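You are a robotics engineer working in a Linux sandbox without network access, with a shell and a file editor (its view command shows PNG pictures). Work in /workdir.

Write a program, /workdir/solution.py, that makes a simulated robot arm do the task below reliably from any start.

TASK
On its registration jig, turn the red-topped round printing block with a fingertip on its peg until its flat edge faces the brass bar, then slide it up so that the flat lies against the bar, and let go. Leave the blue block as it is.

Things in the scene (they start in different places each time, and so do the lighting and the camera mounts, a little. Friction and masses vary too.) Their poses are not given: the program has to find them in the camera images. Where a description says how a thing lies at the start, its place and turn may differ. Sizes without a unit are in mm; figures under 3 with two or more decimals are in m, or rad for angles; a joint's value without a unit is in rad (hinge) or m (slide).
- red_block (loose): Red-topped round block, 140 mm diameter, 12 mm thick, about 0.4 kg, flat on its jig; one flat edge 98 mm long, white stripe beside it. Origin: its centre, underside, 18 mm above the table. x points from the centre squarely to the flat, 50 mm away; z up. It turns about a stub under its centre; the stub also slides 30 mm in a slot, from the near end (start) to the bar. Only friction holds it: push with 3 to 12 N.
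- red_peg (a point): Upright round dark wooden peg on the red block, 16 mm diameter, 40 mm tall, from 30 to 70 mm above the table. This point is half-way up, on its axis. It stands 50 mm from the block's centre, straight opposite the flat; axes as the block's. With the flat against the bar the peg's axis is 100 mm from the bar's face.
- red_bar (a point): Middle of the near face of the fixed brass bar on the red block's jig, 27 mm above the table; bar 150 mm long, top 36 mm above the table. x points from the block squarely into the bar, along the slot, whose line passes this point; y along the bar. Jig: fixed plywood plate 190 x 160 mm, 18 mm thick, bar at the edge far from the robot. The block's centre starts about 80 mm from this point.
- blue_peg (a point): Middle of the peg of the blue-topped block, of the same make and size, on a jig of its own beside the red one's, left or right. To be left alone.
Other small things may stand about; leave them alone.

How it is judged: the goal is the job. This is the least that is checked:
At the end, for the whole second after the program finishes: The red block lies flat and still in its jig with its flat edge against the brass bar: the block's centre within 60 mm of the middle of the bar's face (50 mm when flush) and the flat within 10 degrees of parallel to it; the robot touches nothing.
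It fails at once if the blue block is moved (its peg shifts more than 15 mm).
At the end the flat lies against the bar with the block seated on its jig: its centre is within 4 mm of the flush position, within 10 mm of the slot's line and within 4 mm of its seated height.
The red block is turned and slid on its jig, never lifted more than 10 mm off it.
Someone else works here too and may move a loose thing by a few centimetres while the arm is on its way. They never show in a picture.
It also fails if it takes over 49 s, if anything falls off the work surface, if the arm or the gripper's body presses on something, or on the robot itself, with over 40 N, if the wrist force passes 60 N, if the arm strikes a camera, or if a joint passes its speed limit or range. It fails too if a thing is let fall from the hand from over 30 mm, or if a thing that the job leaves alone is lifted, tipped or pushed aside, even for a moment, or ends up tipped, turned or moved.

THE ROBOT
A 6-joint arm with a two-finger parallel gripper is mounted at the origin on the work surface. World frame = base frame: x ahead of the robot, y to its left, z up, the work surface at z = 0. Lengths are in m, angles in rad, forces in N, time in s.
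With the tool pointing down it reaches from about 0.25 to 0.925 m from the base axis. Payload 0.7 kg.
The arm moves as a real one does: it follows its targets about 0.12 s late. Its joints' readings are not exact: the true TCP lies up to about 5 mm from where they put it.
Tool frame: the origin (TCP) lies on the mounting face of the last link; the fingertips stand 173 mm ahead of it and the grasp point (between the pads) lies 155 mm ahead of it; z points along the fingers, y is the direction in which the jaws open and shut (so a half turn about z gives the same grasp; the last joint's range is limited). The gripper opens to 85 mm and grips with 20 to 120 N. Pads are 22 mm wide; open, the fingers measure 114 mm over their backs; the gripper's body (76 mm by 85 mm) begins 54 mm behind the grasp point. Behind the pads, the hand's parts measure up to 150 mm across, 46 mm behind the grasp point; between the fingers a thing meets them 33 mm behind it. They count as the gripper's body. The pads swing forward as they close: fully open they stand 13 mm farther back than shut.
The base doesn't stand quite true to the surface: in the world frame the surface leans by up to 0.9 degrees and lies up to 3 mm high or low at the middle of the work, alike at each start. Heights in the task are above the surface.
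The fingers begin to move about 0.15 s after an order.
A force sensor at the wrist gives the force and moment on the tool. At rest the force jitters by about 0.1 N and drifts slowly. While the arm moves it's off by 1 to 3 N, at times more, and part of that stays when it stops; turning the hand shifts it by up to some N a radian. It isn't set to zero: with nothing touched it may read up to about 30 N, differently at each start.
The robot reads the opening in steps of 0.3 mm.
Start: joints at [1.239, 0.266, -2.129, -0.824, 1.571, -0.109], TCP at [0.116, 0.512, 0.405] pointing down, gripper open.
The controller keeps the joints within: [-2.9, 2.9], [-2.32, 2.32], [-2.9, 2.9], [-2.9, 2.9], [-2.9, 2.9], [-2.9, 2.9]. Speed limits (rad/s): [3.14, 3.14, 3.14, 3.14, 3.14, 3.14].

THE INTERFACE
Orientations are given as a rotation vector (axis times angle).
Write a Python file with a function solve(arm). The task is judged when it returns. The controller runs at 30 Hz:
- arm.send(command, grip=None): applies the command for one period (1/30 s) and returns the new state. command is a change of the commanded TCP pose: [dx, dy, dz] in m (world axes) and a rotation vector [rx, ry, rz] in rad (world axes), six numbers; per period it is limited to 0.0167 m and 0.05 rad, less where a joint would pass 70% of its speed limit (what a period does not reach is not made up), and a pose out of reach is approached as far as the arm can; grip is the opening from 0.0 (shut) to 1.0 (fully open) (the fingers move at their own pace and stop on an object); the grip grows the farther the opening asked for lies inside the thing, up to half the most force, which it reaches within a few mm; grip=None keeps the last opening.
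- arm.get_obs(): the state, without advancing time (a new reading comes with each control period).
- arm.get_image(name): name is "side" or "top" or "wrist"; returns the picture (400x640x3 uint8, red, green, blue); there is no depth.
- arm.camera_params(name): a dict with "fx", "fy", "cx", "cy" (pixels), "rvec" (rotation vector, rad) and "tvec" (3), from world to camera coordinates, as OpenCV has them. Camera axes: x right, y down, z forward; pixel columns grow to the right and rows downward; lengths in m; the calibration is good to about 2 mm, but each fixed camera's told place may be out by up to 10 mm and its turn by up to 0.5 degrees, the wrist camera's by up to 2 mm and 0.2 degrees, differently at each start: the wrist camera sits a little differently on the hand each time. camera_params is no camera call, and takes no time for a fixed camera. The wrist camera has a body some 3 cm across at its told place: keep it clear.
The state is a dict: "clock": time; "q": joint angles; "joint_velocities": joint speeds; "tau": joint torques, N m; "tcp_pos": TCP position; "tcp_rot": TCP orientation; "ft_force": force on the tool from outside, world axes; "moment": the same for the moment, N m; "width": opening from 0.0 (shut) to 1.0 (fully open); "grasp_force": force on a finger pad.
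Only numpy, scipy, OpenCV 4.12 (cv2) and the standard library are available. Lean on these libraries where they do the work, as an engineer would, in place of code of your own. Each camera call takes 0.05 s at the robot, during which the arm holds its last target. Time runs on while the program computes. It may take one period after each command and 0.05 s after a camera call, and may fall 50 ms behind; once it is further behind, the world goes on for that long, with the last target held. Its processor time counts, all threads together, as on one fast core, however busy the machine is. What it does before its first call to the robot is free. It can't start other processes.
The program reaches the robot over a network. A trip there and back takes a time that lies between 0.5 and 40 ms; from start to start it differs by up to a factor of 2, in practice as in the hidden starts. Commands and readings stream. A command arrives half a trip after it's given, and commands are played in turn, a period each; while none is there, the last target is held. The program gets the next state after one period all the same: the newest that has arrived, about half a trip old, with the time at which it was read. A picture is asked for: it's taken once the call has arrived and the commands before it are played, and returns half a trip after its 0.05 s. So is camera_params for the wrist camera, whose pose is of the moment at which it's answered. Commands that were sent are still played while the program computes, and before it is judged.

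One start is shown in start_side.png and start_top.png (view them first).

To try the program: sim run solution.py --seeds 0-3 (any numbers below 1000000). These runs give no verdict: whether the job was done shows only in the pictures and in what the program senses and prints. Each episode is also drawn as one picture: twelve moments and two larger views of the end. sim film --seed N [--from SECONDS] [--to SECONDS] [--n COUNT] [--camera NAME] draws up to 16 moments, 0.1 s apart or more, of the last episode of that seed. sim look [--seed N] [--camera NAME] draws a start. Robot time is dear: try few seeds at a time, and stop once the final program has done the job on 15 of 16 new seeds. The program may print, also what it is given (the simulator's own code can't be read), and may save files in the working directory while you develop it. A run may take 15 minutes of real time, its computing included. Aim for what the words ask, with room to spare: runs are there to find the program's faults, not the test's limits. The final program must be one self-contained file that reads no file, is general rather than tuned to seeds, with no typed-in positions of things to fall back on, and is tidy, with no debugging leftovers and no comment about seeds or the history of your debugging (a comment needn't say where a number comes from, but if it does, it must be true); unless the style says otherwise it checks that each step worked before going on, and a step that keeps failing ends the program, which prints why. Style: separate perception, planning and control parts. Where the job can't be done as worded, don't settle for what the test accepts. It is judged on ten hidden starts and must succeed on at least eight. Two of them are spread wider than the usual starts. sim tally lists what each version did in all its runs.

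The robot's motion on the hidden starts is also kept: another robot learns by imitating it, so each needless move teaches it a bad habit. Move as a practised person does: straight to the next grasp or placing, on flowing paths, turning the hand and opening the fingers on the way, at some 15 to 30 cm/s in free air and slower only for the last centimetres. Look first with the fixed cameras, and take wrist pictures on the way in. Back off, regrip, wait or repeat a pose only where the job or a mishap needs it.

View /workdir/start_side.png

View /workdir/start_top.png

```bash
cd /workdir; ls -la; sim --help; sim run --help; sim look --help; sim film --help; nproc; python3 -c "import cv2, scipy, numpy; print(cv2.__version__, scipy.__version__, numpy.__version__)"
```

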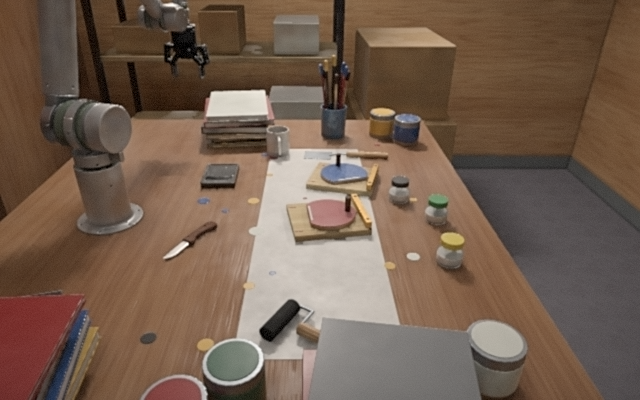

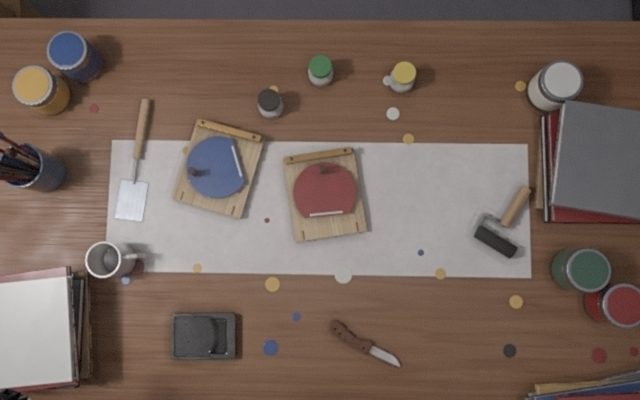

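```text
total 676
drwxr-xr-x  3 agent agent   4096 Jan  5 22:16 .
drwxr-xr-x 23 root  root    4096 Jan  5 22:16 ..
drwxr-xr-x  2 agent agent   4096 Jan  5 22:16 pics
-rw-r--r--  1 agent agent 357402 Jan  1  1970 start_side.png
-rw-r--r--  1 agent agent 318760 Jan  1  1970 start_top.png
usage: sim [-h] {run,look,film,tally} ...

positional arguments:
  {run,look,film,tally}

options:
  -h, --help            show this help message and exit
usage: sim run [-h] [--seeds SEEDS] [--film] program

positional arguments:
  program

options:
  -h, --help     show this help message and exit
  --seeds SEEDS
  --film
usage: sim look [-h] [--seed SEED] [--camera CAMERA]

options:
  -h, --help       show this help message and exit
  --seed SEED
  --camera CAMERA
usage: sim film [-h] [--seed SEED] [--from START] [--to STOP] [--n N]
                [--camera CAMERA]

options:
  -h, --help       show this help message and exit
  --seed SEED
  --from START
  --to STOP
  --n N
  --camera CAMERA
4
4.12.0 1.16.1 2.3.5
```

```bash
cd /workdir; for s in 0 1 2 3 4 5; do sim look --seed $s --camera top; done; sim look --seed 0 --camera wrist; ls pics; sim tally
```

```text
picture: /workdir/pics/look_1.png
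picture: /workdir/pics/look_2.png
picture: /workdir/pics/look_3.png
picture: /workdir/pics/look_4.png
picture: /workdir/pics/look_5.png
picture: /workdir/pics/look_6.png
picture: /workdir/pics/look_7.png
look_1.png
look_2.png
look_3.png
look_4.png
look_5.png
look_6.png
look_7.png
no runs yet
```

```bash
cd /workdir; python3 -c "
import cv2,numpy as np
I=[cv2.imread(f'pics/look_{i}.png') for i in range(1,8)]
print([i.shape for i in I])
I.append(I[0]*0)
cv2.imwrite('m.png',np.vstack([np.hstack(I[i:i+2]) for i in range(0,8,2)]))"
```

View /workdir/m.png

```text
[(400, 640, 3), (400, 640, 3), (400, 640, 3), (400, 640, 3), (400, 640, 3), (400, 640, 3), (400, 640, 3)]
```

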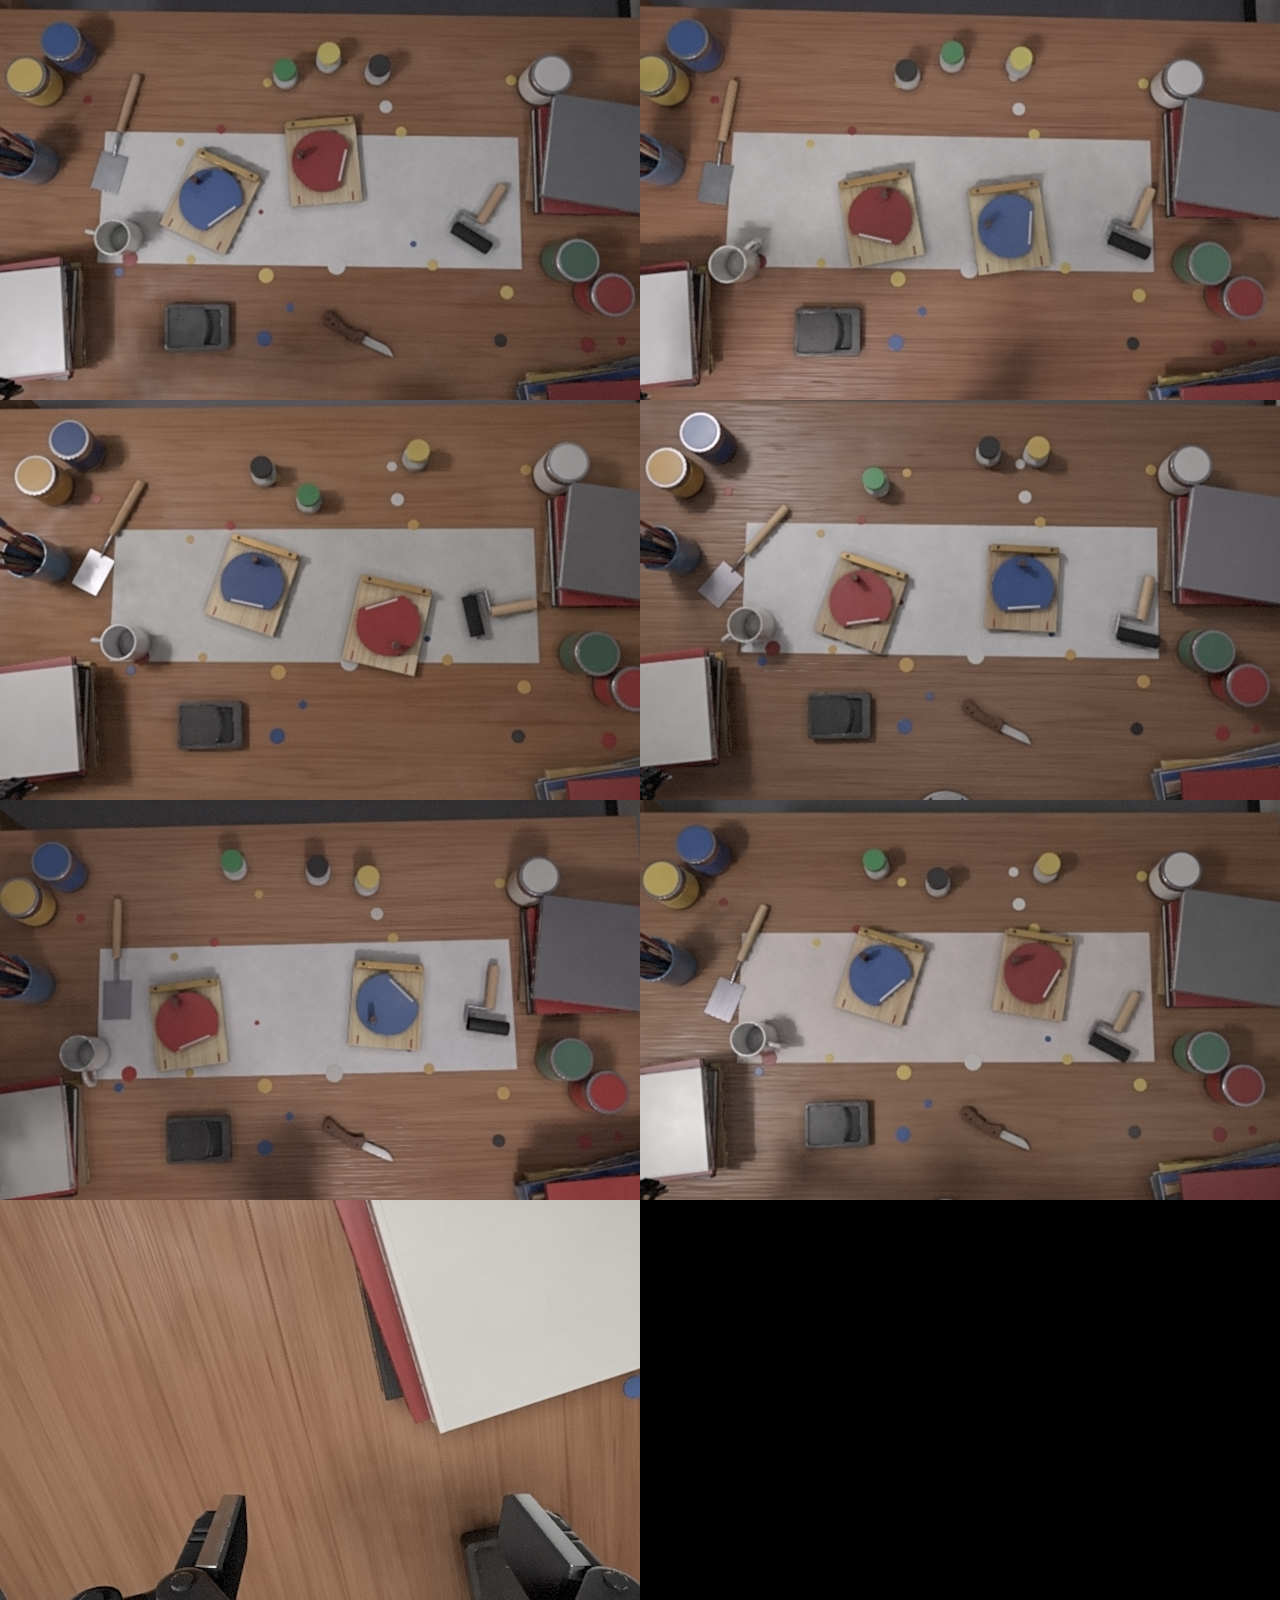

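```bash
cd /workdir; mkdir -p dev data; cat > dev/dump.py <<'E'
import numpy as np, pickle, os, time
def solve(arm):
    d={'obs':arm.get_obs()}
    for n in ('top','side','wrist'):
        d[n]=(arm.get_image(n),arm.camera_params(n))
    print(d['obs']); print({n:d[n][1] for n in ('top','side','wrist')}); print(arm.get_obs()['clock'])
    key=int(d['top'][0].astype(np.int64).sum())
    print('key',key)
    pickle.dump(d,open(f'data/start_{key}.pkl','wb'))
E
sim run dev/dump.py --seeds 0-1; ls data
```

```text
seed 0: ran (1.47 s)
  peaks (forces smoothed over 0.04 s; joint_speed as a share of its limit): {'wrist_N': 0.01, 'joint_speed': 0.0}
  printed:
    {'clock': 0.0, 'q': array([ 1.23890351,  0.26620515, -2.12906462, -0.82313292,  1.57080056,
           -0.1091052 ]), 'joint_velocities': array([ 0.00062606, -0.00033335, -0.00173092,  0.0002621 , -0.00130092,
           -0.00023648]), 'tau': array([-1.39464282e-01, -1.65811166e+01,  9.17641752e+00, -2.55166733e+00,
           -7.18486895e-03,  1.37055330e-02]), 'tcp_pos': array([0.11597539, 0.51193836, 0.40419162]), 'tcp_rot': array([ 2.45405833e+00,  1.96028390e+00, -1.78171161e-03]), 'ft_force': array([  3.27916945,   6.27724314, -10.5127667 ]), 'moment': array([ 0.16517963, -0.20471986, -0.06914941]), 'grasp_force': 0.0, 'width': 1.0005386416861828}
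    {'top': {'fx': 538.2784645414811, 'fy': 538.2784645414811, 'cx': 320.5038517450551, 'cy': 199.53912306775462, 'rvec': array([ 2.1783934 , -2.16032484,  0.11381344]), 'tvec': array([-0.0281653 ,  0.52814301,  1.17197658])}, 'side': {'fx': 471.5477168817895, 'fy': 471.5477168817895, 'cx': 315.57314815342676, 'cy': 203.62599294333359, 'rvec': array([ 2.06033808, -0.03324733, -0.0155368 ]), 'tvec': array([-0.52074356,  0.06383211,  1.20606436])}, 'wrist': {'fx': 444.29328779782367, 'fy': 444.29328779782367, 'cx': 317.9892744108629, 'cy': 202.02283486443613, 'rvec': array([-2.78942859,  0.31051834,  0.05050791]), 'tvec': array([0.0158214 , 0.45307368, 0.55380514])}}
    0.175
    key 74052482
seed 1: ran (1.48 s)
  peaks (forces smoothed over 0.04 s; joint_speed as a share of its limit): {'wrist_N': 0.01, 'joint_speed': 0.0}
  printed:
    {'clock': 0.0, 'q': array([ 1.23890586,  0.2662073 , -2.12906788, -0.82313525,  1.57080122,
           -0.109099  ]), 'joint_velocities': array([-0.00035327,  0.00035701, -0.00152204,  0.00079257,  0.00142424,
            0.0009992 ]), 'tau': array([ -0.13206975, -16.62583127,   9.1932944 ,  -2.54660334,
             0.030496  ,   0.0318201 ]), 'tcp_pos': array([0.11597398, 0.51193812, 0.40418958]), 'tcp_rot': array([ 2.45406125e+00,  1.96027848e+00, -1.78635250e-03]), 'ft_force': array([ 0.92779001, -6.00233227, -2.71134616]), 'moment': array([-0.05573233,  0.0272883 , -0.05707364]), 'grasp_force': 0.0, 'width': 1.0005386416861828}
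    {'top': {'fx': 538.2784645414811, 'fy': 538.2784645414811, 'cx': 320.5038517450551, 'cy': 199.53912306775462, 'rvec': array([ 2.19552362, -2.16055329,  0.14406385]), 'tvec': array([-0.0368818 ,  0.52473459,  1.14886092])}, 'side': {'fx': 471.5477168817895, 'fy': 471.5477168817895, 'cx': 315.57314815342676, 'cy': 203.62599294333359, 'rvec': array([ 2.04759426,  0.00444832, -0.02828322]), 'tvec': array([-0.50783348,  0.06346813,  1.21939393])}, 'wrist': {'fx': 444.29328779782367, 'fy': 444.29328779782367, 'cx': 317.9892744108629, 'cy': 202.02283486443613, 'rvec': array([-2.78942889,  0.31051834,  0.05050765]), 'tvec': array([0.01582137, 0.45307415, 0.55380385])}}
    0.1833
    key 79217695
2 run
start_74052482.pkl
start_79217695.pkl
```

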